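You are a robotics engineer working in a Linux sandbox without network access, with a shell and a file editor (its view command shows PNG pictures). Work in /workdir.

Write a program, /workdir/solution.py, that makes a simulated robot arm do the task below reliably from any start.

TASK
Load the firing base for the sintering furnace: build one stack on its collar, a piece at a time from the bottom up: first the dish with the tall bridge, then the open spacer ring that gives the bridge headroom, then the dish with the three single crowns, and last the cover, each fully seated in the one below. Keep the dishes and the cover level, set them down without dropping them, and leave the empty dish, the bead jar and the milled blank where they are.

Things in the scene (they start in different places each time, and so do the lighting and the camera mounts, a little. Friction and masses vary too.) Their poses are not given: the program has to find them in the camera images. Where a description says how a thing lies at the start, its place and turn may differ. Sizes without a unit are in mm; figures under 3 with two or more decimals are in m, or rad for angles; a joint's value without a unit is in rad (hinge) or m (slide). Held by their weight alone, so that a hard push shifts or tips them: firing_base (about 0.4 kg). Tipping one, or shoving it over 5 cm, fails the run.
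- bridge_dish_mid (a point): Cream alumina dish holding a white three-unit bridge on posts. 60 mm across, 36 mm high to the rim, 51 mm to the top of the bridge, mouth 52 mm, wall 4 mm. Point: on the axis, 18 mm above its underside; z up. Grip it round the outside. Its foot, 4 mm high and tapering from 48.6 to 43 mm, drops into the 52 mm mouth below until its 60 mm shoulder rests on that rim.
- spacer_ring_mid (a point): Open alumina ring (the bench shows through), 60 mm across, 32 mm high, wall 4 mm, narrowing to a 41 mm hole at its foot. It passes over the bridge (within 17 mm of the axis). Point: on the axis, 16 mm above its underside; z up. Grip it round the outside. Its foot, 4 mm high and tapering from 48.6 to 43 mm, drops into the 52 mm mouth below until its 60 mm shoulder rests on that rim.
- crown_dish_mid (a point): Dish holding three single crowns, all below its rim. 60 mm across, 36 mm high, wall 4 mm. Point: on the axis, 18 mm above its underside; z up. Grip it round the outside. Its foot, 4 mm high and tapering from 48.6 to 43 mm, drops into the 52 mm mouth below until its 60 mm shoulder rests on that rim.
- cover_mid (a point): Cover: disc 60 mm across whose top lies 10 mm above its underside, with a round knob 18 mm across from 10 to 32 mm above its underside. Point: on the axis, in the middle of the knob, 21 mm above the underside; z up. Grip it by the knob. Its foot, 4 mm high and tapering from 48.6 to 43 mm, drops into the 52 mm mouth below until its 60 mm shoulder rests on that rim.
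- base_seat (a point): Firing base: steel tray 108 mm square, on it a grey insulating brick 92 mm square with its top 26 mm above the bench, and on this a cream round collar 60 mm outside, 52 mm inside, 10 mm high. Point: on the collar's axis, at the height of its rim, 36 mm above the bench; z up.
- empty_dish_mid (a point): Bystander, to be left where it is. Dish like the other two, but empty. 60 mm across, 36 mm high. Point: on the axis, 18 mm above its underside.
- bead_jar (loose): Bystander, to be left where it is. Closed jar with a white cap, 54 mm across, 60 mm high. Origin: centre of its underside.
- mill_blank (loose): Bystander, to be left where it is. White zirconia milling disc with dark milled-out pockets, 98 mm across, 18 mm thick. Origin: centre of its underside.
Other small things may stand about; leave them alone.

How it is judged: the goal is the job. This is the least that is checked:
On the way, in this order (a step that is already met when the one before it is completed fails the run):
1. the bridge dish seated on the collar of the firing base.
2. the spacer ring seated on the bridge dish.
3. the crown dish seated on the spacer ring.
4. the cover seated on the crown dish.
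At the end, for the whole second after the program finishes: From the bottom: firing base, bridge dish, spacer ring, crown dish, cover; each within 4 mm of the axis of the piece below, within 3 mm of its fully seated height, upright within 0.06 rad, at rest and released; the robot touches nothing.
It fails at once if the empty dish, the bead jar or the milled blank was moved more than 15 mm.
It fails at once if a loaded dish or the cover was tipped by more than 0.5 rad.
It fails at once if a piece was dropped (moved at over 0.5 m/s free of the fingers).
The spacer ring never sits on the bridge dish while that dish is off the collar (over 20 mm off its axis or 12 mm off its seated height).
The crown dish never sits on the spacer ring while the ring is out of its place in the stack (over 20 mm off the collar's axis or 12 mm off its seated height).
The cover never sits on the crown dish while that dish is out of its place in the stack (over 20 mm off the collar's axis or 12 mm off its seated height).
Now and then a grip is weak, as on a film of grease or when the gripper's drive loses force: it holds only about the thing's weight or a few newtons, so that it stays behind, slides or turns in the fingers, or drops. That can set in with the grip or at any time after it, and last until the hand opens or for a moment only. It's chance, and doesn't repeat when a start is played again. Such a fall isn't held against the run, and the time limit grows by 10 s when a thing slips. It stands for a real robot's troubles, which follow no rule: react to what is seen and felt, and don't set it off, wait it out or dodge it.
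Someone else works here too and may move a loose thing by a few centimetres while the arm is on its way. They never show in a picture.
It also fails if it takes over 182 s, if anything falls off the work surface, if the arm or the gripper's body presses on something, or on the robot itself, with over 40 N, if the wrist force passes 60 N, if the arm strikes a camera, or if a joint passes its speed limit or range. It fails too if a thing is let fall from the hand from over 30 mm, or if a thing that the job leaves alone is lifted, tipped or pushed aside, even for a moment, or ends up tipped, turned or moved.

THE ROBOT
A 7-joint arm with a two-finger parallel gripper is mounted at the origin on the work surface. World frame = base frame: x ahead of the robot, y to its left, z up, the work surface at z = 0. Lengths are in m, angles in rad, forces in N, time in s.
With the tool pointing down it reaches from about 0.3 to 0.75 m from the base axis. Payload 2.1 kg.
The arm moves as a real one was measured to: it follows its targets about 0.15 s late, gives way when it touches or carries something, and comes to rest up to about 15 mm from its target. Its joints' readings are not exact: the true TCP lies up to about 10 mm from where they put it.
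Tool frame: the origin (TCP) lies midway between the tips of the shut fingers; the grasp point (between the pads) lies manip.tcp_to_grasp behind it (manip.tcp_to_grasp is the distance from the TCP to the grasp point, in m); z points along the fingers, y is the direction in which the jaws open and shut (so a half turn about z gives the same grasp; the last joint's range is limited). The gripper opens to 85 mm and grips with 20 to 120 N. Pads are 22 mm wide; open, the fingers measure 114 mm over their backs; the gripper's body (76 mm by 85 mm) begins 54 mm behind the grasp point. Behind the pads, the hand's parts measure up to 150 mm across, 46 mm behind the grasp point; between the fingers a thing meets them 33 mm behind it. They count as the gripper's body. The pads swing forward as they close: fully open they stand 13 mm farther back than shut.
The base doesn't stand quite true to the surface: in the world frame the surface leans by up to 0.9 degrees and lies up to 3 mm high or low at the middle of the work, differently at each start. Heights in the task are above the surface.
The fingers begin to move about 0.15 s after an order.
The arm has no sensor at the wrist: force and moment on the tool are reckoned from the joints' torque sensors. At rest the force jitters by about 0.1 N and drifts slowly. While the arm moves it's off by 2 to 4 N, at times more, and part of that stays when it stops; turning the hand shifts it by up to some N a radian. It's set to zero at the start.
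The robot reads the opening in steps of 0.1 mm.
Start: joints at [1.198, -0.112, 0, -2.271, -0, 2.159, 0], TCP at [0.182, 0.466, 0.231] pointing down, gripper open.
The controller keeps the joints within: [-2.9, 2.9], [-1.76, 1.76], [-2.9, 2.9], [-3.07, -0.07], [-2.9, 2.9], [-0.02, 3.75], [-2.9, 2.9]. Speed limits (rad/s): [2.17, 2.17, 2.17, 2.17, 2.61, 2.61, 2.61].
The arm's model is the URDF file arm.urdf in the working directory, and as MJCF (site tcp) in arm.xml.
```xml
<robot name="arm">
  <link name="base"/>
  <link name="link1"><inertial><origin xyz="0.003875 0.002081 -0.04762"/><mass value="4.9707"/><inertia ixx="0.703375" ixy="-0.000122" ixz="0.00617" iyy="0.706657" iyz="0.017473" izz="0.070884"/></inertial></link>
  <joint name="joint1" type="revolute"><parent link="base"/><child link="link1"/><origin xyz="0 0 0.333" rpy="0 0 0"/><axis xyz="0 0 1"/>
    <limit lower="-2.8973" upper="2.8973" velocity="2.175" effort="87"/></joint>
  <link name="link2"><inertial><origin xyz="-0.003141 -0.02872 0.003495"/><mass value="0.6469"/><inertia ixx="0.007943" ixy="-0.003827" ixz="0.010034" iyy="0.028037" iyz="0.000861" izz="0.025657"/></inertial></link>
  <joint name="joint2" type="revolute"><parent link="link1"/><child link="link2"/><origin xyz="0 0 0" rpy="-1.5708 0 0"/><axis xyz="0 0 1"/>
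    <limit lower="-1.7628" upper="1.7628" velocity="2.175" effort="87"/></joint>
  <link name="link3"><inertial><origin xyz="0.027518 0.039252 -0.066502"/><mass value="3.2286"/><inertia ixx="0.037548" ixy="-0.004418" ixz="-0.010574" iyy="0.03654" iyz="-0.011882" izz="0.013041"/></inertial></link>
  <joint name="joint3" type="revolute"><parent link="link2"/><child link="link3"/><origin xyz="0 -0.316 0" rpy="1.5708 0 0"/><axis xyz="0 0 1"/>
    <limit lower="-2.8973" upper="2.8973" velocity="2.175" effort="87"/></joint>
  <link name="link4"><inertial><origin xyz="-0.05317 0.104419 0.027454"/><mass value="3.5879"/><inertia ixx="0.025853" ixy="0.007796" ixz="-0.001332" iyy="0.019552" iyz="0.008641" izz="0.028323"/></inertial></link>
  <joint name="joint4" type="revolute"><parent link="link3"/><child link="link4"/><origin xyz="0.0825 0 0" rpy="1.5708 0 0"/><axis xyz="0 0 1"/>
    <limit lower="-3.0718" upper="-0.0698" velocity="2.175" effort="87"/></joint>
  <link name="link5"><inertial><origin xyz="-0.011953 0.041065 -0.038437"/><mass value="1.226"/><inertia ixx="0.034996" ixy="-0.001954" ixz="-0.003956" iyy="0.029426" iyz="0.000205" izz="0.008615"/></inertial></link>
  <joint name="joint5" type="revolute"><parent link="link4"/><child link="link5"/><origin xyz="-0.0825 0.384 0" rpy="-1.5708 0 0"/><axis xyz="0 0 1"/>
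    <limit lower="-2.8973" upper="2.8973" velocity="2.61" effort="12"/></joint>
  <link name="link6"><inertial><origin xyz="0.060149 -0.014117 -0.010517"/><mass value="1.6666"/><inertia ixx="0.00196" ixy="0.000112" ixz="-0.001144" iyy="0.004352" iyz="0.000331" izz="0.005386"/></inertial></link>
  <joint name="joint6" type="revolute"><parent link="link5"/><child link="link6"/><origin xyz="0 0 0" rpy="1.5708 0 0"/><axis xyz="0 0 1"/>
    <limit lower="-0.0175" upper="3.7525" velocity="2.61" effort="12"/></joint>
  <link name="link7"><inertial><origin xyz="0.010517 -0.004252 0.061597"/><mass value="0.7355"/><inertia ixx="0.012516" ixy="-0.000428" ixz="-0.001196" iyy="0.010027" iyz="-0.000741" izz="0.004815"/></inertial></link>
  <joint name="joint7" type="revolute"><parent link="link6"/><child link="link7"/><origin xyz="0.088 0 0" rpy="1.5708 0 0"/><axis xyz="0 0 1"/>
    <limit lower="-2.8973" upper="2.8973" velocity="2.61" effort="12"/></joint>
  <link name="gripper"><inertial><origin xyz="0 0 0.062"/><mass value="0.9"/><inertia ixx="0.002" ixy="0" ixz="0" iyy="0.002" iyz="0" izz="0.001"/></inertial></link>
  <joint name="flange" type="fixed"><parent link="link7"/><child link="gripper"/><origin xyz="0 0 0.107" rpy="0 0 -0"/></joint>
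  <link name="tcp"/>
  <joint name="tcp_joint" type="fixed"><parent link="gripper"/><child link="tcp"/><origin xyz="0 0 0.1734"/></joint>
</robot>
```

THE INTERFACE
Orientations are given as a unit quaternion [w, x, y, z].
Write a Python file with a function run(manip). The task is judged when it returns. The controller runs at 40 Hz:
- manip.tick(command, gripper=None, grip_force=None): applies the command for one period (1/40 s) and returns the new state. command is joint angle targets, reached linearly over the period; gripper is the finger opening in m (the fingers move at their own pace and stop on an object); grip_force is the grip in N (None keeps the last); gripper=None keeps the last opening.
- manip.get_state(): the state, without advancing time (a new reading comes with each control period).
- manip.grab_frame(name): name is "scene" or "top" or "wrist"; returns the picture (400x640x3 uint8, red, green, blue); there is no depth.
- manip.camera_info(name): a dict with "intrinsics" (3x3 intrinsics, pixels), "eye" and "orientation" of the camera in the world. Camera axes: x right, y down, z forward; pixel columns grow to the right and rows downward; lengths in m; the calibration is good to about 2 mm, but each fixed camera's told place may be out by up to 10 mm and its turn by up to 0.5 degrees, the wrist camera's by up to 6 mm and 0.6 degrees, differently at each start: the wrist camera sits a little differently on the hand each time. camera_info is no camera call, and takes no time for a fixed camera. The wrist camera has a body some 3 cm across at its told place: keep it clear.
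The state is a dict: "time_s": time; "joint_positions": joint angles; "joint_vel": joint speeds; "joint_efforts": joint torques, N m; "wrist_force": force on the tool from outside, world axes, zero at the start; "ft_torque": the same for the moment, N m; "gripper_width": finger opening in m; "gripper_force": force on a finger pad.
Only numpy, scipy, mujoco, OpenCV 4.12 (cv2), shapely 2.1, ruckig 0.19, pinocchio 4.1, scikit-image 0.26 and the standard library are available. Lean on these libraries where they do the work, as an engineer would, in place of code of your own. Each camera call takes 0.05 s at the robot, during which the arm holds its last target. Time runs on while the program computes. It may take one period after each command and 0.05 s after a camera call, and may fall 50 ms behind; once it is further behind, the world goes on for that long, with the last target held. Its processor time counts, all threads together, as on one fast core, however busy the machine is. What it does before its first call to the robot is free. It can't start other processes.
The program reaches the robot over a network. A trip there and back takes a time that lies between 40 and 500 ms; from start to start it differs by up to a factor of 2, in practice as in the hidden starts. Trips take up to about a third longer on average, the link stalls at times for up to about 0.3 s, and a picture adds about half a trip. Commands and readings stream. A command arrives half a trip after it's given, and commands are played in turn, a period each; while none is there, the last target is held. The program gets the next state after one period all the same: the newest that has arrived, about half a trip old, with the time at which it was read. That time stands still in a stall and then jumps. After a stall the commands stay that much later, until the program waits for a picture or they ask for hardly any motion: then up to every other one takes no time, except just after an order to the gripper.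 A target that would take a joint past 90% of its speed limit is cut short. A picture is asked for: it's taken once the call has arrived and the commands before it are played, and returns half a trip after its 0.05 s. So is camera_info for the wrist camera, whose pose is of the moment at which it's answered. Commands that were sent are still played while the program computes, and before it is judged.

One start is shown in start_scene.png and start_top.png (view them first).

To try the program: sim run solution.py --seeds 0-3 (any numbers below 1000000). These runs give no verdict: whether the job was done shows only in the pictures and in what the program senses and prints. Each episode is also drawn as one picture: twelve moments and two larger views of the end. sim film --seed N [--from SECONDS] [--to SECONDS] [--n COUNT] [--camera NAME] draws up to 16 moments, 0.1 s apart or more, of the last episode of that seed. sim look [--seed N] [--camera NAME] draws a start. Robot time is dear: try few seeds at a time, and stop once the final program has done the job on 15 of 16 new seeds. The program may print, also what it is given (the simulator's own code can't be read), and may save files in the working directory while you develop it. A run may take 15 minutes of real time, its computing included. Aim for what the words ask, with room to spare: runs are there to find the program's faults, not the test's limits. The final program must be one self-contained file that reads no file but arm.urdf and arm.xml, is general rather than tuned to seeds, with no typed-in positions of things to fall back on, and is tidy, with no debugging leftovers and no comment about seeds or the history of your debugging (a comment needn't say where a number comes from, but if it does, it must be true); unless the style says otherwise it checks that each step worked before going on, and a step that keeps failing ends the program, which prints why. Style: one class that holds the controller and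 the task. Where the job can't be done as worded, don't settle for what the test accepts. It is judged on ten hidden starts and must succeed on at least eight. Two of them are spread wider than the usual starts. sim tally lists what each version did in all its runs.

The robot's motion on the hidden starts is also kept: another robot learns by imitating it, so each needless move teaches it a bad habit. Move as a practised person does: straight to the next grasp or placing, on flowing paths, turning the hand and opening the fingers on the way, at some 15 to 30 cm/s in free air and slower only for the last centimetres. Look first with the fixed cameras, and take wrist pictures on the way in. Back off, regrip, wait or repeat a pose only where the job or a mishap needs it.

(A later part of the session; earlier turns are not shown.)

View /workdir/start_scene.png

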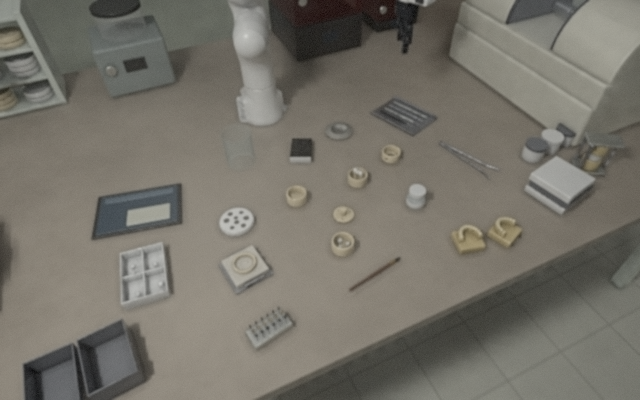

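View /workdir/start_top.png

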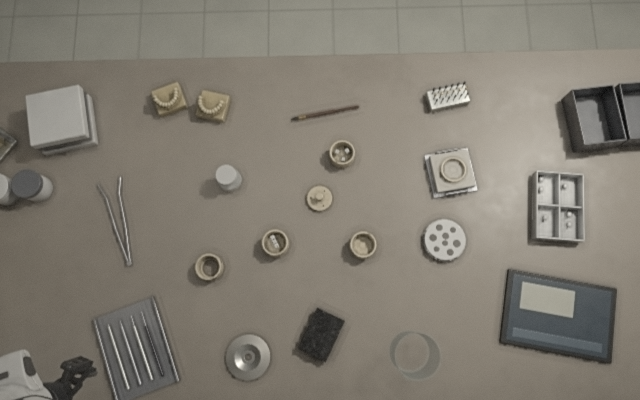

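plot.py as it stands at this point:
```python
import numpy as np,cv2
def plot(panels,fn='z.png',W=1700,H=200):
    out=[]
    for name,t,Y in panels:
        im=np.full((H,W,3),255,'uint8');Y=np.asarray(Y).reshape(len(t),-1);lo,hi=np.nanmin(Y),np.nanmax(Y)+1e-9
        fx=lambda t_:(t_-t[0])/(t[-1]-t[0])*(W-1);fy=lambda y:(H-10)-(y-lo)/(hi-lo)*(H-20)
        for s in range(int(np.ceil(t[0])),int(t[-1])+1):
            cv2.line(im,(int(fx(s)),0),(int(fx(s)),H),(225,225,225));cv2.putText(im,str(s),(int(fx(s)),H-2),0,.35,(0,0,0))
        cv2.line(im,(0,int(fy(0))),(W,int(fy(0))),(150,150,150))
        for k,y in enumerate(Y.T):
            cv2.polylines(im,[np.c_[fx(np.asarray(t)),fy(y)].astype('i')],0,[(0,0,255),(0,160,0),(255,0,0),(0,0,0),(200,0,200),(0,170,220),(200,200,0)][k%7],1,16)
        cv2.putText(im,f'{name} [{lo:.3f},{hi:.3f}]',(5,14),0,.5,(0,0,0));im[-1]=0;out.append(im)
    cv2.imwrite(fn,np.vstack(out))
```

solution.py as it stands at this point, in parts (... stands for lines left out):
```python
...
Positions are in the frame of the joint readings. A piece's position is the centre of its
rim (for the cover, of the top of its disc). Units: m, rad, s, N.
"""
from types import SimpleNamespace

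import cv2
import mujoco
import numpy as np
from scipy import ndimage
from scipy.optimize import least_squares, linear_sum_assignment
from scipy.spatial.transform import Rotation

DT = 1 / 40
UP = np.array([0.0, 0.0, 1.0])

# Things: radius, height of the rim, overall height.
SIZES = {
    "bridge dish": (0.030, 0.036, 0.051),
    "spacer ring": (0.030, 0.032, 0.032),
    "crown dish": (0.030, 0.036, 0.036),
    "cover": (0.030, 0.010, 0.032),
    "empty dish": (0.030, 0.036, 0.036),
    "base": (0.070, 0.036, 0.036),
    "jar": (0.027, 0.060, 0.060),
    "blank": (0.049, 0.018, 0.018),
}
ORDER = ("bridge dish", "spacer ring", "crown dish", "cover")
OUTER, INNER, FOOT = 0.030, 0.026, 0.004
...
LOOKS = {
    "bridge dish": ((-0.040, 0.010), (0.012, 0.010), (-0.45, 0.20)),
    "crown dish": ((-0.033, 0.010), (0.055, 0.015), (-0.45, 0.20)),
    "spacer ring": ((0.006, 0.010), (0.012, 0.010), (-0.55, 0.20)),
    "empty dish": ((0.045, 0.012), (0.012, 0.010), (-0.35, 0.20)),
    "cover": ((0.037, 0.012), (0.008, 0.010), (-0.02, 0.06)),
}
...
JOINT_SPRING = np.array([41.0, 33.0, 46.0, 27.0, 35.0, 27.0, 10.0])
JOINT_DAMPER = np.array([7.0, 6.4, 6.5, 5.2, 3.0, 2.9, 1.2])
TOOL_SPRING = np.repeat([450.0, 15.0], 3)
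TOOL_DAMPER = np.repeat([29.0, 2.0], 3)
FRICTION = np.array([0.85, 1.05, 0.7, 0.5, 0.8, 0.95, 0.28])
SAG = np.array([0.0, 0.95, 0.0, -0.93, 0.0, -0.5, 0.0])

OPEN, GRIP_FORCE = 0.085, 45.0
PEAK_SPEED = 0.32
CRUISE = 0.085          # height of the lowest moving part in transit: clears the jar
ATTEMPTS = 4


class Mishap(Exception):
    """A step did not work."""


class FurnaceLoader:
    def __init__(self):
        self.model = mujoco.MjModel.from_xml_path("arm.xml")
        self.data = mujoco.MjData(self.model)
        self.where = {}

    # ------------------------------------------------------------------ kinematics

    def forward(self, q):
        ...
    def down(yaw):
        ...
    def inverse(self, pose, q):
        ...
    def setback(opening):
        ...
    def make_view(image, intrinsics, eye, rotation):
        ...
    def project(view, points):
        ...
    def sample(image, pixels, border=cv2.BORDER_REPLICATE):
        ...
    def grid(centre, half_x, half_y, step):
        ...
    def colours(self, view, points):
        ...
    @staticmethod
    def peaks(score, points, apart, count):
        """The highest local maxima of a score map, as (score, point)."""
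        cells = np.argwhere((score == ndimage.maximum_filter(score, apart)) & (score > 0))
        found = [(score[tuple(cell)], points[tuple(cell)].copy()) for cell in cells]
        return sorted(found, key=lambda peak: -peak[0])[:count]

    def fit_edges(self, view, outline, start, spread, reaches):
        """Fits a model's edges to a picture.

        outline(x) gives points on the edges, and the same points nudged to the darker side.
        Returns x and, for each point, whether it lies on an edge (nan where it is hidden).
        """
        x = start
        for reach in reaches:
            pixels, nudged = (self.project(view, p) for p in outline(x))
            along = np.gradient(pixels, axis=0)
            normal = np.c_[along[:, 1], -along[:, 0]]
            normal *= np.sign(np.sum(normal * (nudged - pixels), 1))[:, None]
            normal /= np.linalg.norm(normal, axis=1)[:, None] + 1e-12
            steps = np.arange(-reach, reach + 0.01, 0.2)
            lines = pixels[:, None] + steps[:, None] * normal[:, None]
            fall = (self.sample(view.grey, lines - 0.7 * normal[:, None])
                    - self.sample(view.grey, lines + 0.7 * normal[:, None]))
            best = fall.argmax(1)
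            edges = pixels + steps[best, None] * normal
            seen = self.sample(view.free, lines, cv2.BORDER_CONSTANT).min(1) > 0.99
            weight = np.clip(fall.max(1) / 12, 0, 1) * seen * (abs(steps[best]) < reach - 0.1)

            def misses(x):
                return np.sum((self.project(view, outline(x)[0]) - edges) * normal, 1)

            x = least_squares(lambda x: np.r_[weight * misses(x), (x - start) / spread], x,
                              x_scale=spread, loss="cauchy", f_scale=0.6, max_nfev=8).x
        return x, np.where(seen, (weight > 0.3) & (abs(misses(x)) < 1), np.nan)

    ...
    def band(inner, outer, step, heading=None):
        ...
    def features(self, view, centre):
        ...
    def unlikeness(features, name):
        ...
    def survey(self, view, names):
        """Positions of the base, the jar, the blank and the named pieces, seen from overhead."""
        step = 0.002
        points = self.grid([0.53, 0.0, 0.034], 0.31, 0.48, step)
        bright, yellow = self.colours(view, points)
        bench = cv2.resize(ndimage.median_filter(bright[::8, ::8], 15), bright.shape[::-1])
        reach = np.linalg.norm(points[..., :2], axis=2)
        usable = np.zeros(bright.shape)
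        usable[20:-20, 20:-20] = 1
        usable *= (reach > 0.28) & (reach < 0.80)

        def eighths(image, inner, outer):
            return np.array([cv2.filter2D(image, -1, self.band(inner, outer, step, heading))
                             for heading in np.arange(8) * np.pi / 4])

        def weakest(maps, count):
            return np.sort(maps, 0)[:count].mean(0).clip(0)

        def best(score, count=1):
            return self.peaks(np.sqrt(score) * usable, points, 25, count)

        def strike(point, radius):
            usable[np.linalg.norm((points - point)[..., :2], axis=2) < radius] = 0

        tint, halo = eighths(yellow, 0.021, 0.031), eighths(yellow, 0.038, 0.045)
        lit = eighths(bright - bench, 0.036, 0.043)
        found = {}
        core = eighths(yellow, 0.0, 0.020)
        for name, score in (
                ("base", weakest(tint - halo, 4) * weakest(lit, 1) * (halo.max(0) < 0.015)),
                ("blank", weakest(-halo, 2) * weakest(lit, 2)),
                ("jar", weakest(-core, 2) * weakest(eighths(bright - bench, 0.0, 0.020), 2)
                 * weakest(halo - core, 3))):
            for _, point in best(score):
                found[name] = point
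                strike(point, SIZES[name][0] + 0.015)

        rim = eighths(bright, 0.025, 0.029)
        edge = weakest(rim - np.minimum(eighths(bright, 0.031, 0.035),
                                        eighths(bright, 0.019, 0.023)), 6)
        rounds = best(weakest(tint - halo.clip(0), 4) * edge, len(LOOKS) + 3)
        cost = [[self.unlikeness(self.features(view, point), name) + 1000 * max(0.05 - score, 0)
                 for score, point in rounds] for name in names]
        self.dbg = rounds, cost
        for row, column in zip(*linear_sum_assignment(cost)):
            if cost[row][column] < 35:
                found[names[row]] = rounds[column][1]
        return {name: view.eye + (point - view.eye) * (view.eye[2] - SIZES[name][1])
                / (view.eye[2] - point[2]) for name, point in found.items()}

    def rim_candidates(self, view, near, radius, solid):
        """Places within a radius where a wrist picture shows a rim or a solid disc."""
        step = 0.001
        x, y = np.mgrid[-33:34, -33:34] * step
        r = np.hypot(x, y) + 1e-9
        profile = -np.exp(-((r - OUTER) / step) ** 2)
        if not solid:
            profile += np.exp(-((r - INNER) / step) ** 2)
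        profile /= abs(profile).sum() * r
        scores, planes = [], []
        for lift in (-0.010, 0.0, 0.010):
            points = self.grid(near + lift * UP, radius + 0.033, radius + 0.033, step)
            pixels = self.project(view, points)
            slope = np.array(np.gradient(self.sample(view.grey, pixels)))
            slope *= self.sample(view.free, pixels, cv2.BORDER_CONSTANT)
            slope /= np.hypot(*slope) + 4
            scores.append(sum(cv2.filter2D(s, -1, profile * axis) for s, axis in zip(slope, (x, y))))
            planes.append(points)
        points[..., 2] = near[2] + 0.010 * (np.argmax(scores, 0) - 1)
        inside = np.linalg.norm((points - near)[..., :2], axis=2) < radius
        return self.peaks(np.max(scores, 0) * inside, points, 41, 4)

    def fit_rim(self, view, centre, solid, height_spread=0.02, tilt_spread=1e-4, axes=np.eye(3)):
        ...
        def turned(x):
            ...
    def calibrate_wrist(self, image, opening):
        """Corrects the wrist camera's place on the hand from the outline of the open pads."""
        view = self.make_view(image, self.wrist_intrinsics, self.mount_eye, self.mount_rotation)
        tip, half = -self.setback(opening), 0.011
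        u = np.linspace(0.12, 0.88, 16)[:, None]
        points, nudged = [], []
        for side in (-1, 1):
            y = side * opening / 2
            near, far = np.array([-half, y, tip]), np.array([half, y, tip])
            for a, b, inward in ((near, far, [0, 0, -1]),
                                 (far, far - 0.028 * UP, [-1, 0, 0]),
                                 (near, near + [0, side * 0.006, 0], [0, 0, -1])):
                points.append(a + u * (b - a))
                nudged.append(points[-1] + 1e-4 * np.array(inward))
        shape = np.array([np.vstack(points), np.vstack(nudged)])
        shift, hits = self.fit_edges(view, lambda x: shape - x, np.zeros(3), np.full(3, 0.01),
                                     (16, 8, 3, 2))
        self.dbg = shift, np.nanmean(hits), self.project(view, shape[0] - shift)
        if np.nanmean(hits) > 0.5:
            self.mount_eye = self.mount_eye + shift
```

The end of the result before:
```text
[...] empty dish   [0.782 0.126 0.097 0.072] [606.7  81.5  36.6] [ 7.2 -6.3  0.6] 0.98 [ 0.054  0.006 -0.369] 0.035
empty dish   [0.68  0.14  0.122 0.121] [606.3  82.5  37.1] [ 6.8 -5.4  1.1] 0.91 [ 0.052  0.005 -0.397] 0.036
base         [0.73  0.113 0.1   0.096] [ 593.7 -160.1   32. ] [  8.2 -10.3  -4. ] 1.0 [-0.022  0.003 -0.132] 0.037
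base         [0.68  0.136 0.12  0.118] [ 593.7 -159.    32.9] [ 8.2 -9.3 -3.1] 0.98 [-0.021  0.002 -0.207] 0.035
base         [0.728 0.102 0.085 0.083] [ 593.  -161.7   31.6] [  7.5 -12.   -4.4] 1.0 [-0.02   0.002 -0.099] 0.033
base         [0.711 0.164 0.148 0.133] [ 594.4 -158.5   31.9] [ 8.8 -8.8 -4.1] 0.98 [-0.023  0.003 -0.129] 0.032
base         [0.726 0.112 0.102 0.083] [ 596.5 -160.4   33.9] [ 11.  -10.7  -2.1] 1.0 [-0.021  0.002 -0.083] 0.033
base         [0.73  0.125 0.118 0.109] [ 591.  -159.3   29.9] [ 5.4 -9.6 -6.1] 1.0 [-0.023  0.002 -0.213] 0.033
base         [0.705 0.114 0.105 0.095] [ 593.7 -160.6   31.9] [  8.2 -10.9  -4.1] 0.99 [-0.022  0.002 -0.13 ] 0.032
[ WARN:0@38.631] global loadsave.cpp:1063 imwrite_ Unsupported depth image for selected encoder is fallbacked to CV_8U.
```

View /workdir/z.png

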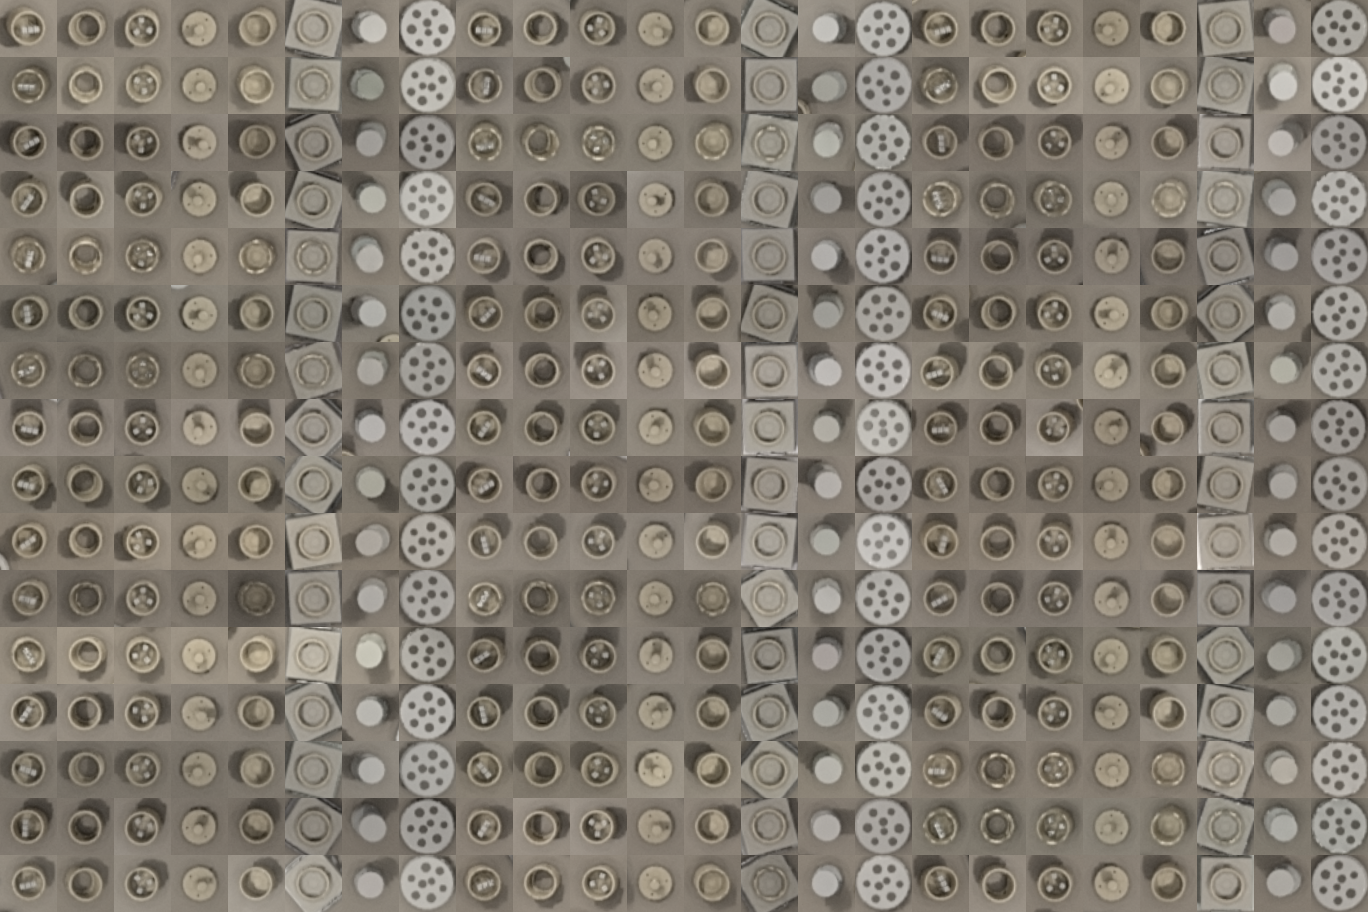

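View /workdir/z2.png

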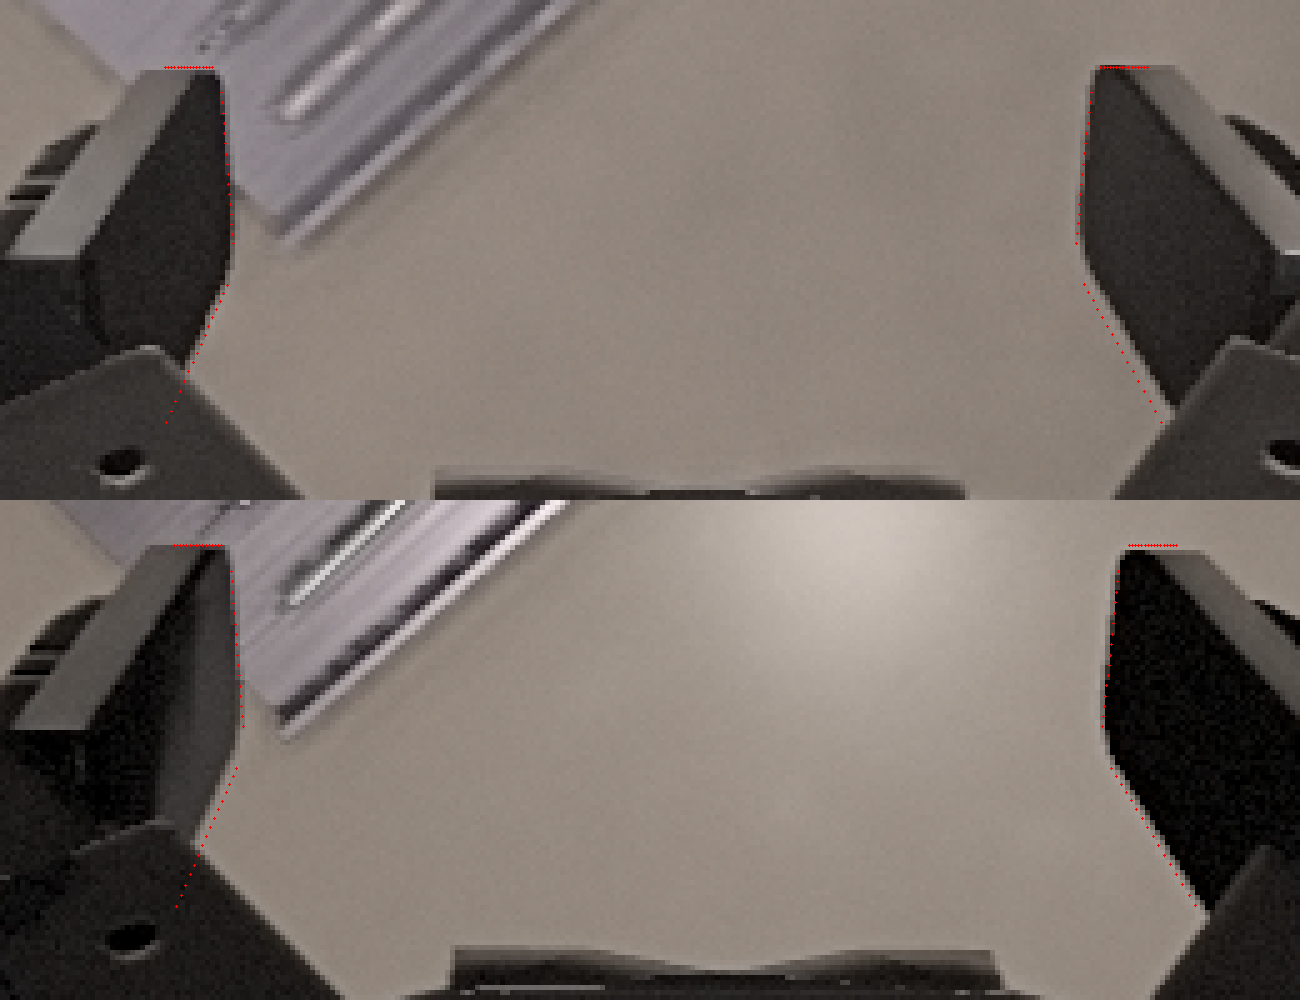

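```bash
cd /workdir; for s in $(seq 0 23); do p=$(sim look --seed $s --camera wrist | awk '{print $2}'); mv $p looks/wrist_$s.png; done
python - <<'E'
s=open('solution.py').read()
a=s.index('        tip, half = -self.setback');
s=s[:a]+'''        u = np.linspace(0.15, 0.85, 16)[:, None]
        points, nudged = [], []
        for side in (-1, 1):
            near, far = (np.array([x, side * opening / 2, -self.setback(opening)]) for x in PAD_EDGES)
            for a, b, inward in ((near, far, [0, 0, -1]),
                                 (far, far - 0.018 * UP, [-1, 0, 0]),
                                 (near, near + [0, side * 0.006, 0], [0, 0, -1])):
                points.append(a + u * (b - a))
                nudged.append(points[-1] + 1e-4 * np.array(inward))
        shape = np.array([np.vstack(points), np.vstack(nudged)])

        def roll(x):
            return cv2.Rodrigues(x[3] * self.mount_rotation[:, 2])[0]

        def outline(x):
            return (shape - self.mount_eye - x[:3]) @ roll(x) + self.mount_eye

        shifts = np.mgrid[-7:8, -7:8, -7:8, 0:1].reshape(4, -1).T * 0.001
        pixels = self.project(view, shape[0])
        normal = self.edge_normals(view, *shape)
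        pixels = self.project(view, shape[0] - shifts[:, None, :3])
        fall = (self.sample(view.grey, pixels - 1.5 * normal)
                - self.sample(view.grey, pixels + 1.5 * normal))
        start = shifts[np.tanh(fall / 50).sum(1).argmax()]
        x, hits = self.fit_edges(view, outline, start, np.full(4, 0.01), (3, 2))
        self.dbg = x, np.nanmean(hits), self.project(view, outline(x)[0])
        if np.nanmean(hits) > 0.5:
            self.mount_eye = self.mount_eye + x[:3]
            self.mount_rotation = roll(x) @ self.mount_rotation
'''
s=s.replace("        pixels = self.project(view, shape[0])\n","")
a=s.index("            pixels, nudged = (self");b=s.index("            steps = np.arange(-reach")
s=s[:a]+'''            points, nudged = outline(x)
            pixels, normal = self.project(view, points), self.edge_normals(view, points, nudged)
'''+s[b:]
s=s.replace('''    def fit_edges(''','''    def edge_normals(self, view, points, nudged):
        """Unit normals, in the picture, of a chain of edge points, towards their nudged copies."""
        pixels = self.project(view, points)
        ahead, behind = np.roll(pixels, -1, 0) - pixels, pixels - np.roll(pixels, 1, 0)
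        along = np.where(np.hypot(*ahead.T) < np.hypot(*behind.T), ahead.T, behind.T)
        normal = np.c_[along[1], -along[0]] / np.hypot(*along)[:, None]
        return normal * np.sign(np.sum(normal * (self.project(view, nudged) - pixels), 1))[:, None]

    def fit_edges(''')
s=s.replace("OPEN, GRIP_FORCE","PAD_EDGES = [-0.011, 0.011]\nOPEN, GRIP_FORCE")
open('solution.py','w').write(s)
E
cat > t10.py <<'E'
from solution import *
import pickle,glob,time
np.set_printoptions(precision=2,suppress=True,linewidth=160)
Q=lambda ci:Rotation.from_quat(np.roll(ci['orientation'],-1)).as_matrix()
L=FurnaceLoader()
D=pickle.load(open(sorted(glob.glob('data/arm*'))[0],'rb'));im,a,b,_,_=D['pics'][0];wi=D['wi'];p,Rt,_=L.forward(b['joint_positions'])
for far in (.011,.0105,.0095,.010):
  PAD_EDGES[1]=far;X=[];tiles=[]
  for i in range(24):
    im=cv2.imread(f'looks/wrist_{i}.png')[...,::-1]
    L.wrist_intrinsics=wi['intrinsics'];L.mount_eye=Rt.T@(wi['eye']-p);L.mount_rotation=Rt.T@Q(wi)
    L.calibrate_wrist(im,b['gripper_width']);X.append(np.r_[L.dbg[0]*1e3,L.dbg[1]])
    z=cv2.resize(im[230:320,200:460,::-1],None,fx=3,fy=3,interpolation=0)
    for u in L.dbg[2]:cv2.circle(z,((u-[200,230]+.5)*3).astype(int),0,(0,0,255),-1)
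    tiles.append(z)
  print(far,np.mean(X,0),np.std(X,0),np.min(X,0))
print(np.c_[X,np.linalg.norm(np.array(X)[:,:3],axis=1)])
cv2.imwrite('z2.png',np.vstack([np.hstack(tiles[i:i+2]) for i in range(0,8,2)]))
E
python t10.py
```

View /workdir/z2.png

```text
0.011 [-1.42  1.26  1.54 -1.34  0.67] [2.34 2.2  2.66 4.51 0.02] [ -5.23  -4.43  -4.59 -10.91   0.65]
0.0105 [-1.48  1.36  1.32 -1.    0.72] [2.33 2.14 2.45 4.89 0.06] [ -5.23  -3.84  -4.58 -11.1    0.67]
0.0095 [-1.5   1.37  1.3  -0.24  1.  ] [2.36 2.13 2.5  4.39 0.01] [-5.31 -3.82 -4.75 -8.75  0.95]
0.01 [-1.44  1.35  1.4  -0.4   0.93] [2.35 2.13 2.46 4.41 0.04] [-5.18 -3.85 -4.47 -9.5   0.83]
[[-3.81  3.19  1.8   5.3   0.85  5.28]
 [-2.98 -2.66  1.16  5.03  0.98  4.16]
 [-5.12  2.46 -0.54 -3.36  0.9   5.7 ]
 [-0.18  1.6   2.66  1.58  0.83  3.11]
 [ 0.67  1.41 -4.47  5.45  1.    4.74]
 [ 3.73  3.22 -2.43 -5.93  0.96  5.49]
 [-0.8   3.15  4.45  5.27  1.    5.51]
 [-0.63 -0.25  1.64  3.7   0.93  1.77]
 [-2.11 -0.29  1.56 -5.07  0.91  2.64]
 [-0.76  3.97  1.62  0.15  0.91  4.35]
 [-4.13 -2.4  -2.55  4.82  0.94  5.42]
 [-5.18  3.52 -1.59 -5.76  0.95  6.46]
 [ 1.26  1.07  3.77 -0.1   0.94  4.12]
 [-0.76  4.6   2.84 -1.65  0.98  5.46]
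 [-3.2   2.9   1.12  0.5   0.93  4.46]
 [ 0.23 -3.85  3.71  0.22  0.86  5.35]
 [-3.87  0.64  3.24 -2.35  0.95  5.09]
 [ 2.92  0.85  3.85 -5.76  0.88  4.91]
 [-3.87  2.62  4.37 -5.29  0.96  6.4 ]
 [-2.11 -1.17  0.01 -9.5   0.94  2.41]
 [-0.31  1.7   2.41  2.8   0.93  2.97]
 [ 1.26  1.74  1.67 -0.4   0.9   2.72]
 [-2.77  2.12 -1.69  5.17  0.99  3.88]
 [-1.92  2.29  5.04 -4.53  0.94  5.86]]
```

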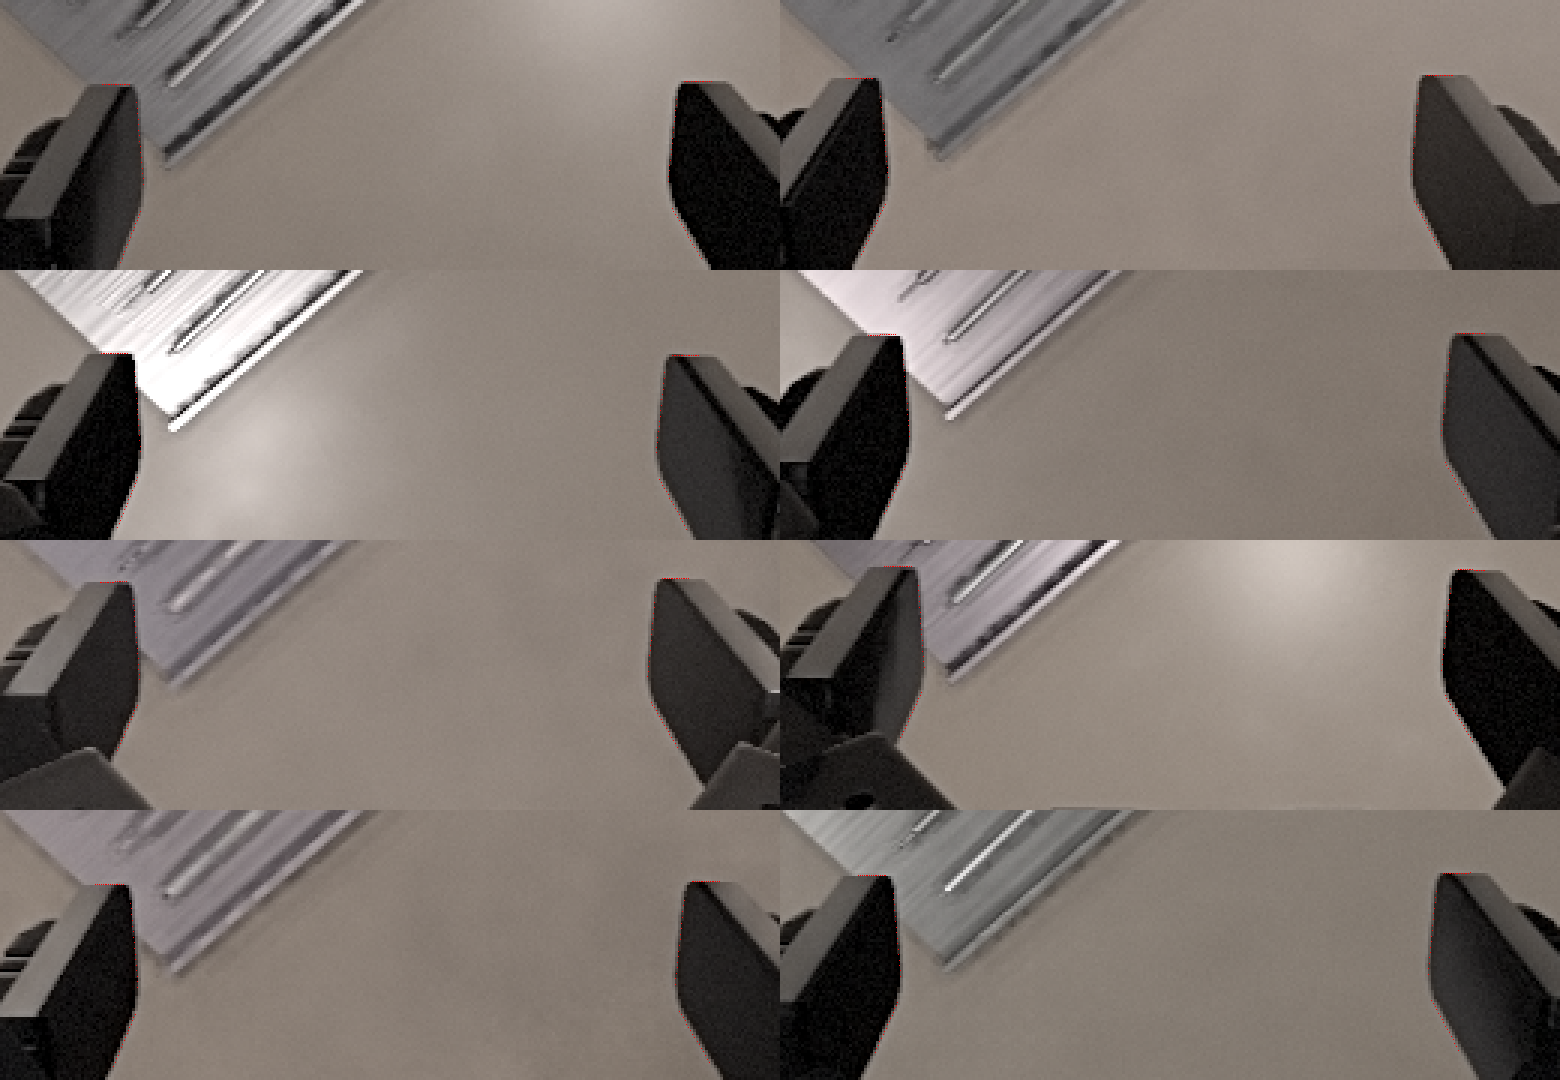

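```bash
cd /workdir; python - <<'E'
s=open('solution.py').read()
s=s.replace("PAD_EDGES = [-0.011, 0.011]\n","PAD_EDGES = (-0.0102, 0.0102)   # the pads' outline as the camera sees it, corners rounded off\n")
s=s.replace("import numpy as np\n","import numpy as np\nimport ruckig\n")
s=s.replace("        self.dbg = rounds, cost\n","").replace("        self.dbg = x, np.nanmean(hits), self.project(view, outline(x)[0])\n","")
s=s.replace("PEAK_SPEED = 0.32\n","")
s=s.replace("ATTEMPTS = 4\n",'''MARGIN = 0.020          # least distance from things in transit
SEAT_GAP = 0.045        # height above its seat from which a piece is aimed
CREEP = 0.025           # speed for the last centimetre of a placing
ATTEMPTS = 4

# The hand as upright cylinders: x and y in the tool frame, radius, height above the fingertips.
HAND = np.array([(0, 0.050, 0.012, 0), (0, -0.050, 0.012, 0),
                 (0, 0.057, 0.020, 0.035), (0, -0.057, 0.020, 0.035),
                 (0, 0, 0.050, 0.045), (-0.071, 0, 0.025, 0.110)])
''')
s=s.replace('''    def __init__(self):
''','''    def __init__(self, manip):
        self.manip = manip
''')
s=s.replace('''        self.where = {}
''','''        self.state = manip.get_state()
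        self.q = self.state["joint_positions"].copy()
        position, rotation, _ = self.forward(self.q)
        self.pose = np.r_[position, np.arctan2(rotation[1, 0], rotation[0, 0])]
        self.speed, self.sliding, self.learned, self.torque = np.zeros((4, 7))
        self.history = [(self.q, self.pose)]
        self.opening = OPEN
        self.picture_times = []
        self.delay = 0          # periods from a command to the reading of its effect
        self.where = {}         # things on the bench; "base" is the top rim of the stack
        self.stacked = []
        self.held = None
''')
s=s.replace("def rim_candidates(self, view, near, radius, solid):","def rim_candidates(self, view, near, radius, solid, lifts):")
s=s.replace("for lift in (-0.010, 0.0, 0.010):","for lift in lifts:").replace("near[2] + 0.010 * (np.argmax(scores, 0) - 1)","near[2] + np.take(lifts, np.argmax(scores, 0))")
s=s.replace("        scores, planes = [], []\n","        scores = []\n").replace("            planes.append(points)\n","")
s+='''
    # ------------------------------------------------------------------ cameras

    def picture(self, camera):
        """Takes a picture; the time it takes also tells the link's delay."""
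        before = self.manip.get_state()["time_s"]
        image = self.manip.grab_frame(camera)
        self.state = self.manip.get_state()
        self.picture_times.append(self.state["time_s"] - before)
        trip = (np.median(self.picture_times) - 0.05) / 1.5
        self.delay = round((max(trip, 0.04) + 0.045) / DT)
        self.history += self.history[-1:] * self.delay
        return image

    @staticmethod
    def camera_rotation(info):
        return Rotation.from_quat(np.roll(info["orientation"], -1)).as_matrix()

    def overhead_view(self):
        info = self.manip.camera_info("top")
        return self.make_view(self.picture("top"), info["intrinsics"], info["eye"],
                              self.camera_rotation(info))

    def wrist_view(self):
        image = self.picture("wrist")
        position, rotation, _ = self.forward(self.state["joint_positions"])
        view = self.make_view(image, self.wrist_intrinsics, position + rotation @ self.mount_eye,
                              rotation @ self.mount_rotation)
        view.tcp, view.tool = position, rotation
        view.free[PALM_ROW:] = 0
        return view

    def set_up_wrist(self):
        info = self.manip.camera_info("wrist")
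        position, rotation, _ = self.forward(self.state["joint_positions"])
        self.wrist_intrinsics = info["intrinsics"]
        self.mount_eye = rotation.T @ (info["eye"] - position)
        self.mount_rotation = rotation.T @ self.camera_rotation(info)
        self.calibrate_wrist(self.picture("wrist"), self.state["gripper_width"])

    def locate(self, view, name):
        """Finds a loose piece in a wrist picture, near where it was last known to be."""
        solid = name == "cover"
        for score, point in self.rim_candidates(view, self.where[name], 0.075, solid,
                                                (-0.010, 0.0, 0.010)):
            if score < 0.25:
                break
            centre, _, quality = self.fit_rim(view, point, solid)
            features = self.features(view, centre)
            self.note("locate", name, score, quality, features, (centre - self.where[name]) * 1e3)
            if quality > 0.5 and name == min(LOOKS, key=lambda n: self.unlikeness(features, n)):
                return centre
        return None

    def locate_held(self, view, name):
        """Centre and axis of the rim of the piece in the hand, which may have slid or turned."""
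        solid = name == "cover"
        expected = view.tcp - view.tool[:, 2] * self.rim_over_tcp(name)
        for score, point in self.rim_candidates(view, expected, 0.015, solid,
                                                np.arange(-0.024, 0.007, 0.003))[:1]:
            centre, axis, quality = self.fit_rim(view, point, solid, tilt_spread=0.03,
                                                 axes=view.tool * [1, -1, -1])
            self.note("held", name, score, quality, view.tool.T @ (centre - expected) * 1e3, view.tool.T @ axis)
            if quality > 0.35:
                return centre, axis
        raise Mishap("it is not seen in the hand")

    def locate_seat(self, view, name, centre, axis):
        """Finds the top rim of the stack from the arc that the held piece leaves in view."""
        angles = np.linspace(0, 2 * np.pi, 40)
        ring = (OUTER + 0.001) * np.c_[np.cos(angles), np.sin(angles), 0 * angles]
        shoulder = centre - axis * (SIZES[name][1] - FOOT)
        hull = cv2.convexHull(np.rint(self.project(view, np.vstack([ring + centre, ring + shoulder])))
                              .astype(np.int32))
        cv2.fillConvexPoly(view.free, hull, 0)
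        near = self.where["base"]
        lifts, spread = ((0.0,), 0.0003) if self.stacked else ((-0.010, -0.005, 0, 0.005, 0.010), 0.003)
        for score, point in self.rim_candidates(view, near, 0.06, False, lifts)[:1]:
            seat, _, quality = self.fit_rim(view, point, False, height_spread=spread)
            self.note("seat", score, quality, (seat - near) * 1e3)
            if quality > 0.5:
                return seat
        return None

    def note(self, *a):
        pass

    # ------------------------------------------------------------------ servo

    def step(self, pose, learn=True):
        """One control period. The target leads the wanted pose by what the servo would lag."""
        q = self.inverse(pose, self.q)
        speed = (q - self.q) / DT
        jac = self.forward(q)[2]
        spring = np.diag(JOINT_SPRING) + jac.T * TOOL_SPRING @ jac
        damper = np.diag(JOINT_DAMPER) + jac.T * TOOL_DAMPER @ jac
        inertia = np.zeros(7)
        mujoco.mj_crb(self.model, self.data)
        mujoco.mj_mulM(self.model, self.data, inertia, (speed - self.speed) / DT)
        self.sliding = np.clip(self.sliding + (q - self.q) / 0.0015, -1, 1)
        if learn:
            then = self.history[max(len(self.history) - 1 - self.delay, 0):]
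            pace = np.linalg.norm(then[0][0] - then[:3][-1][0]) / (2 * DT)
            gain = 0.7 / (self.delay * DT + 0.15) / (1 + (pace / 0.4) ** 2)
            self.learned += gain * DT * spring @ (then[0][0] - self.state["joint_positions"])
            self.learned = np.clip(self.learned, -2 * FRICTION, 2 * FRICTION)
        wanted = damper @ speed + inertia + FRICTION * self.sliding - SAG + self.learned
        self.torque += 0.6 * (wanted - self.torque)
        self.q, self.speed, self.pose = q, speed, np.array(pose)
        self.history.append((q, self.pose))
        self.state = self.manip.tick(q + np.linalg.solve(spring, self.torque), self.opening, GRIP_FORCE)

    def wait(self, seconds, learn=True):
        for _ in range(round(seconds / DT)):
            self.step(self.pose, learn)

    def tcp(self):
        return self.forward(self.state["joint_positions"])[0]

    def lag(self):
        """Where the TCP is, less where it was meant to be at the time of the reading."""
        return self.tcp() - self.history[-1 - self.delay][1][:3]

    # ------------------------------------------------------------------ paths

    @staticmethod
    def profile(distance, speed, end_speed=0.0):
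        """Share of a jerk-limited move that is done after each period."""
        distance = max(abs(distance), 1e-5)
        order, motion = ruckig.InputParameter(1), ruckig.Trajectory(1)
        order.target_position, order.target_velocity = [distance], [end_speed]
        order.max_velocity, order.max_acceleration, order.max_jerk = [speed], [0.8], [4.0]
        ruckig.Ruckig(1).calculate(order, motion)
        times = np.linspace(0, motion.duration, int(np.ceil(motion.duration / DT)) + 1)[1:]
        return np.array([motion.at_time(t)[0][0] for t in times]) / distance

    def blend(self, *strokes):
        """Poses of overlapping strokes, each given as (first period, profile, change of pose)."""
        ticks = np.arange(max(first + len(shares) for first, shares, _ in strokes))
        return self.pose + sum(
            np.outer(np.interp(ticks - first, np.arange(len(shares)), shares, left=0), change)
            for first, shares, change in strokes)

    def clearance(self, poses, ignore=None):
        """For each pose, the least gap between the hand, with its load, and the known things."""
        things = np.array([(*point[:2], SIZES[name][0], point[2] + SIZES[name][2] - SIZES[name][1])
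                           for name, point in self.where.items() if name not in (ignore, self.held, "base")])
        base = self.where["base"]
        built = sum(SIZES[name][1] - FOOT for name in self.stacked)
        proud = SIZES[self.stacked[-1]][2] - SIZES[self.stacked[-1]][1] if self.stacked else 0
        things = np.vstack([things.reshape(-1, 4), (*base[:2], SIZES["base"][0], base[2] - built - 0.010)])
        if ignore != "base":
            things = np.vstack([things, (*base[:2], OUTER, base[2] + proud)])
        parts = HAND + [0, 0, 0, 0.005]
        if self.held:
            parts = np.vstack([parts, (0, 0, OUTER, -self.hang(self.held))])
        c, s = np.cos(poses[:, 3:]), np.sin(poses[:, 3:])
        x = poses[:, :1] + c * parts[:, 0] + s * parts[:, 1]
        y = poses[:, 1:2] + s * parts[:, 0] - c * parts[:, 1]
        beside = (np.hypot(x[..., None] - things[:, 0], y[..., None] - things[:, 1])
                  - parts[:, 2, None] - things[:, 2])
        above = (poses[:, 2:3] + parts[:, 3])[..., None] - things[:, 3]
        return np.maximum(beside, above).min((1, 2))

    def choose_yaw(self, position, ignore):
        """The turn of the hand that leaves room round the fingers for the least wrist motion."""
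        bearing = np.arctan2(position[1], position[0])
        yaws = bearing + np.linspace(-1.7, 1.7, 69)
        room = self.clearance(np.c_[np.tile(position, (len(yaws), 1)), yaws], ignore)
        cost = (3 * np.clip(1 - room / 0.03, 0, None) ** 2
                + 0.1 * (yaws - self.pose[3]) ** 2 + 0.1 * (yaws - bearing) ** 2)
        return yaws[cost.argmin()]

    def route(self, goal):
        """A flowing path up, across and down, as tight as the things on the way allow."""
        change = goal - self.pose
        length = np.hypot(*change[:2])
        across = self.profile(max(length, 0.2 * abs(change[3])), 0.28)
        middle = (goal + self.pose)[:2] / 2
        bulge = max(0.40 - np.hypot(*middle), 0) * min(length / 0.5, 1) * middle / np.hypot(*middle)
        lowest = max(self.pose[2], goal[2], CRUISE + (self.hang(self.held) if self.held else -0.005))
        best = None
        for top in lowest + np.arange(0, 0.13, 0.02):
            rise, fall = self.profile(top - self.pose[2], 0.22), self.profile(top - goal[2], 0.15)
            for start in range(0, len(rise) + 1, 3):
                for late in (0, len(fall) // 3, 2 * len(fall) // 3):
                    poses = self.blend(
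                        (0, rise, [0, 0, top - self.pose[2], 0]),
                        (start, across, change * [1, 1, 0, 1]),
                        (start, 4 * across * (1 - across), [*bulge, 0, 0]),
                        (max(start + len(across) - len(fall) + late, len(rise) // 2), fall,
                         [0, 0, goal[2] - top, 0]))
                    away = np.linalg.norm((poses - self.pose) * [1, 1, 0, 0.06], axis=1) > 0.004
                    room = np.minimum(self.clearance(poses), poses[:, 2] - self.pose[2] + (poses[:, 2] > 0.06))
                    cost = len(poses) * DT + 4 * top + 500 * max(MARGIN - room[away].min(initial=1), 0)
                    if best is None or cost < best[0]:
                        best = cost, poses
            if best[0] < len(best[1]) * DT + 4 * top + 1e-6:
                break
        return best[1]

    def approach(self, goal, end_speed=0.0):
        """A descent that has done its sideways part by about half way down."""
        change = goal - self.pose
        across = self.profile(max(np.hypot(*change[:2]), 0.2 * abs(change[3])), 0.2)
        fall = self.profile(change[2], 0.15, end_speed)
        return self.blend((0, across, change * [1, 1, 0, 1]),
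                          (max(len(across) - int(0.55 * len(fall)), 0), fall, change * [0, 0, 1, 0]))

    def follow(self, poses):
        """Runs along a path; brakes if the load is lost or the hand runs into something."""
        resting = self.state["wrist_force"]
        for i, pose in enumerate(poses):
            self.step(pose)
            trouble = None
            if self.held and self.state["gripper_width"] < self.grip_width(self.held) - 0.006:
                trouble = "it slipped out of the fingers"
                self.let_go()
            elif np.linalg.norm(self.state["wrist_force"] - resting) > 14:
                trouble = "the hand ran into something"
            if trouble:
                for progress in i + np.cumsum(np.linspace(1, 0, 10)):
                    self.step([np.interp(progress, np.arange(len(poses)), p) for p in poses.T], False)
                raise Mishap(trouble)

    # ------------------------------------------------------------------ the task

    @staticmethod
    def grip_width(name):
        return 0.018 if name == "cover" else 2 * OUTER

    def hang(self, name):
        """How far a held piece's underside is below the TCP."""
        return (0.014 if name == "cover" else 0.011) - self.setback(self.grip_width(name))

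    def rim_over_tcp(self, name):
        return SIZES[name][1] - self.hang(name)

    def let_go(self):
        """Opens the hand and notes the piece as lying on the bench below it."""
        self.where[self.held][:2] = self.tcp()[:2]
        self.held, self.opening = None, OPEN

    def pick(self, name):
        grasp = self.where[name] - self.rim_over_tcp(name) * UP
        hover = np.r_[grasp[:2], self.where[name][2] - SIZES[name][1] + CRUISE - 0.005,
                      self.choose_yaw(grasp, name)]
        poses = self.route(hover)
        self.follow(poses[:len(poses) // 2])
        self.opening = 0.052 if name == "cover" else OPEN
        self.follow(poses[len(poses) // 2:])
        self.wait(0.1)
        centre = self.locate(self.wrist_view(), name)
        if centre is None:
            raise Mishap("it is not where it was")
        self.where[name] = centre
        grasp = centre - self.rim_over_tcp(name) * UP
        yaw = self.pose[3]
        if self.clearance(np.r_[grasp, yaw][None], name)[0] < 0.010:
            yaw = self.choose_yaw(grasp, name)
        self.follow(self.approach(np.r_[grasp, yaw]))
        self.opening = 0.0
        for i in range(round(2.0 / DT)):
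            self.step(self.pose, i < 10)
            if self.state["gripper_force"] > 0.5 * GRIP_FORCE:
                break
        self.note("grip", i, self.state["gripper_width"], self.state["gripper_force"], self.lag() * 1e3)
        if abs(self.state["gripper_width"] - self.grip_width(name)) > 0.004:
            raise Mishap("the fingers did not close on it")
        self.held = name

    def place(self, name):
        seated = self.where["base"] + (self.hang(name) - FOOT) * UP
        yaw = self.choose_yaw(seated, "base")
        self.follow(self.route(np.r_[seated + SEAT_GAP * UP + 0.012 * self.down(yaw)[:, 0], yaw]))
        self.wait(0.1)
        view = self.wrist_view()
        centre, axis = self.locate_held(view, name)
        seat = self.locate_seat(view, name, centre, axis)
        if seat is None:
            raise Mishap("the top of the stack is not seen")
        self.where["base"] = seat
        shoulder = view.tool.T @ (centre - axis * (SIZES[name][1] - FOOT) - view.tcp)
        seated = seat - self.down(yaw) @ shoulder
        self.follow(self.approach(np.r_[seated + 0.012 * UP, yaw], CREEP))
        resting = self.state["wrist_force"][2]
        while self.pose[2] > seated[2] - 0.020:
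            self.step(self.pose - [0, 0, CREEP * DT, 0], self.tcp()[2] > seated[2] + 0.006)
            self.note2(self.tcp() - seated, self.lag(), self.state["wrist_force"][2] - resting)
            if self.lag()[2] > 0.005 or self.state["wrist_force"][2] - resting > 9:
                break
        self.note("contact", (self.tcp() - seated) * 1e3, self.lag() * 1e3, self.state["wrist_force"][2] - resting)
        self.held, self.opening = None, OPEN
        ease = self.tcp()[2] - self.pose[2]
        for pose in self.blend((0, self.profile(ease, 0.1), [0, 0, ease, 0])):
            self.step(pose, False)
        self.wait(0.1, False)
        view = self.wrist_view()
        expected = seat + (SIZES[name][1] - FOOT) * UP
        for score, point in self.rim_candidates(view, expected, 0.02, name == "cover", np.arange(-0.006, 0.010, 0.003))[:1]:
            centre, axis, quality = self.fit_rim(view, point, name == "cover", tilt_spread=0.03)
            self.note("placed", score, quality, (centre - expected) * 1e3, axis, self.state["gripper_width"])
        self.where["base"] = centre
        del self.where[name]
        self.stacked.append(name)

    def note2(self, *a):
        pass

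    def run(self):
        self.where = self.survey(self.overhead_view(), list(LOOKS))
        self.set_up_wrist()
        for name in ORDER:
            self.pick(name)
            self.place(name)
        self.follow(self.blend((0, self.profile(0.07, 0.2), [0, 0, 0.07, 0])))
        self.wait(0.3)


def run(manip):
    FurnaceLoader(manip).run()
'''
s=s.replace("OPEN, GRIP_FORCE =","PALM_ROW = 315          # below this row the wrist camera sees only the hand\nOPEN, GRIP_FORCE =")
open('solution.py','w').write(s)
E
cat > rec.py <<'E'

import pickle as _p, time as _t, traceback as _tb
np.set_printoptions(precision=3, suppress=True, linewidth=170)
def run(manip):
    log=[];pics=[];cur={}
    class Rec(FurnaceLoader):
        def note(s,*a): print('%.1f'%s.state['time_s'],*[round(float(x),3) if isinstance(x,(float,np.floating)) else x for x in a])
        def step(s,pose,learn=True):
            super().step(pose,learn);log.append(dict(s.state,pose=s.pose,lag=s.lag(),tcp=s.tcp(),learned=s.learned.copy(),op=s.opening,qerr=s.state['joint_positions']-s.history[-1-s.delay][0]))
        def wrist_view(s):
            v=super().wrist_view();pics.append(dict(im=v.rgb.astype('uint8'),K=v.intrinsics,eye=v.eye,R=v.rotation,tcp=v.tcp,tool=v.tool,t=s.state['time_s'],where={k:x.copy() for k,x in s.where.items()},held=s.held,state=s.state));return v
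    L=Rec(manip)
    try: L.run()
    except Exception: print(_tb.format_exc())
    print('delay',L.delay)
    fn=f'data/run_{_t.time():.2f}.pkl';print(fn)
    _p.dump(dict(log=log,pics=pics),open(fn,'wb'))
E
cat > go.sh <<'E'
cat solution.py rec.py > dev.py; sim run dev.py --seeds $1
E
cat > show.py <<'E'
import sys,pickle,numpy as np,cv2;from plot import plot
D=pickle.load(open(sys.argv[1],'rb'));L=D['log']
if len(sys.argv)>2: L=[l for l in L if float(sys.argv[2])<l['time_s']<float(sys.argv[3])]
g=lambda k:np.array([l[k] for l in L]);t=g('time_s')
plot([('tcp',t,g('tcp')),('z',t,np.c_[g('tcp')[:,2],g('pose')[:,2]]),('lag',t,(g('lag')*1e3).clip(-8,8)),('qerr',t,g('qerr').clip(-.03,.03)),('learned',t,g('learned')),('F',t,g('wrist_force')),('grip',t,np.c_[g('gripper_width')*1e3,g('gripper_force'),g('op')*1e3])],H=170)
a=[p['im'][110:350,170:470,::-1] for p in D['pics']];a+=[a[0]*0]*(-len(a)%6)
cv2.imwrite('z2.png',np.vstack([np.hstack(a[i:i+6]) for i in range(0,len(a),6)]))
E
sh go.sh 4
```

```text
seed 4: ran (13.96 s, 0.7 s of it while the program computed)
  peaks (forces smoothed over 0.04 s; joint_speed as a share of its limit): {'wrist_N': 11.44, 'joint_speed': 0.39}
  printed:
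    3.7 locate bridge dish 0.645 0.894 [-0.048  0.009 -0.269] [14.29  -2.394  2.568]
    5.2 grip 25 0.059 54.745 [ 1.85  -1.75  -6.549]
    7.0 held bridge dish 0.296 0.487 [ 0.494 -0.041 -1.055] [ 0.102 -0.046 -0.994]
    7.0 seat 0.22 0.947 [16.133 -1.661 -9.937]
    7.9 contact [ 1.421 -2.398 11.259] [ 1.421 -2.398 -5.021] 19.134
    8.3 placed 0.327 0.458 [ 3.324  0.292 -8.257] [-0.155 -0.064  0.986] 0.078
    10.9 locate spacer ring 0.709 0.881 [ 0.016  0.004 -0.381] [16.031 -8.587  2.761]
    12.3 grip 17 0.06 30.91 [ 0.676 -0.166  0.937]
    Traceback (most recent call last):
      File "/workdir/dev.py", line 677, in run
        try: L.run()
             ~~~~~^^
      File "/workdir/dev.py", line 658, in run
        self.place(name)
        ~~~~~~~~~~^^^^^^
      File "/workdir/dev.py", line 618, in place
        self.follow(self.route(np.r_[seated + SEAT_GAP * UP + 0.012 * self.down(yaw)[:, 0], yaw]))
        ~~~~~~~~~~~^^^^^^^^^^^^^^^^^^^^^^^^^^^^^^^^^^^^^^^^^^^^^^^^^^^^^^^^^^^^^^^^^^^^^^^^^^^^^^^
      File "/workdir/dev.py", line 567, in follow
        raise Mishap(trouble)
    program.Mishap: the hand ran into something
    
    delay 6
    data/run_1799223281.26.pkl
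seed 4 drawn, picture: /workdir/pics/film_5_4.png
1 run
```

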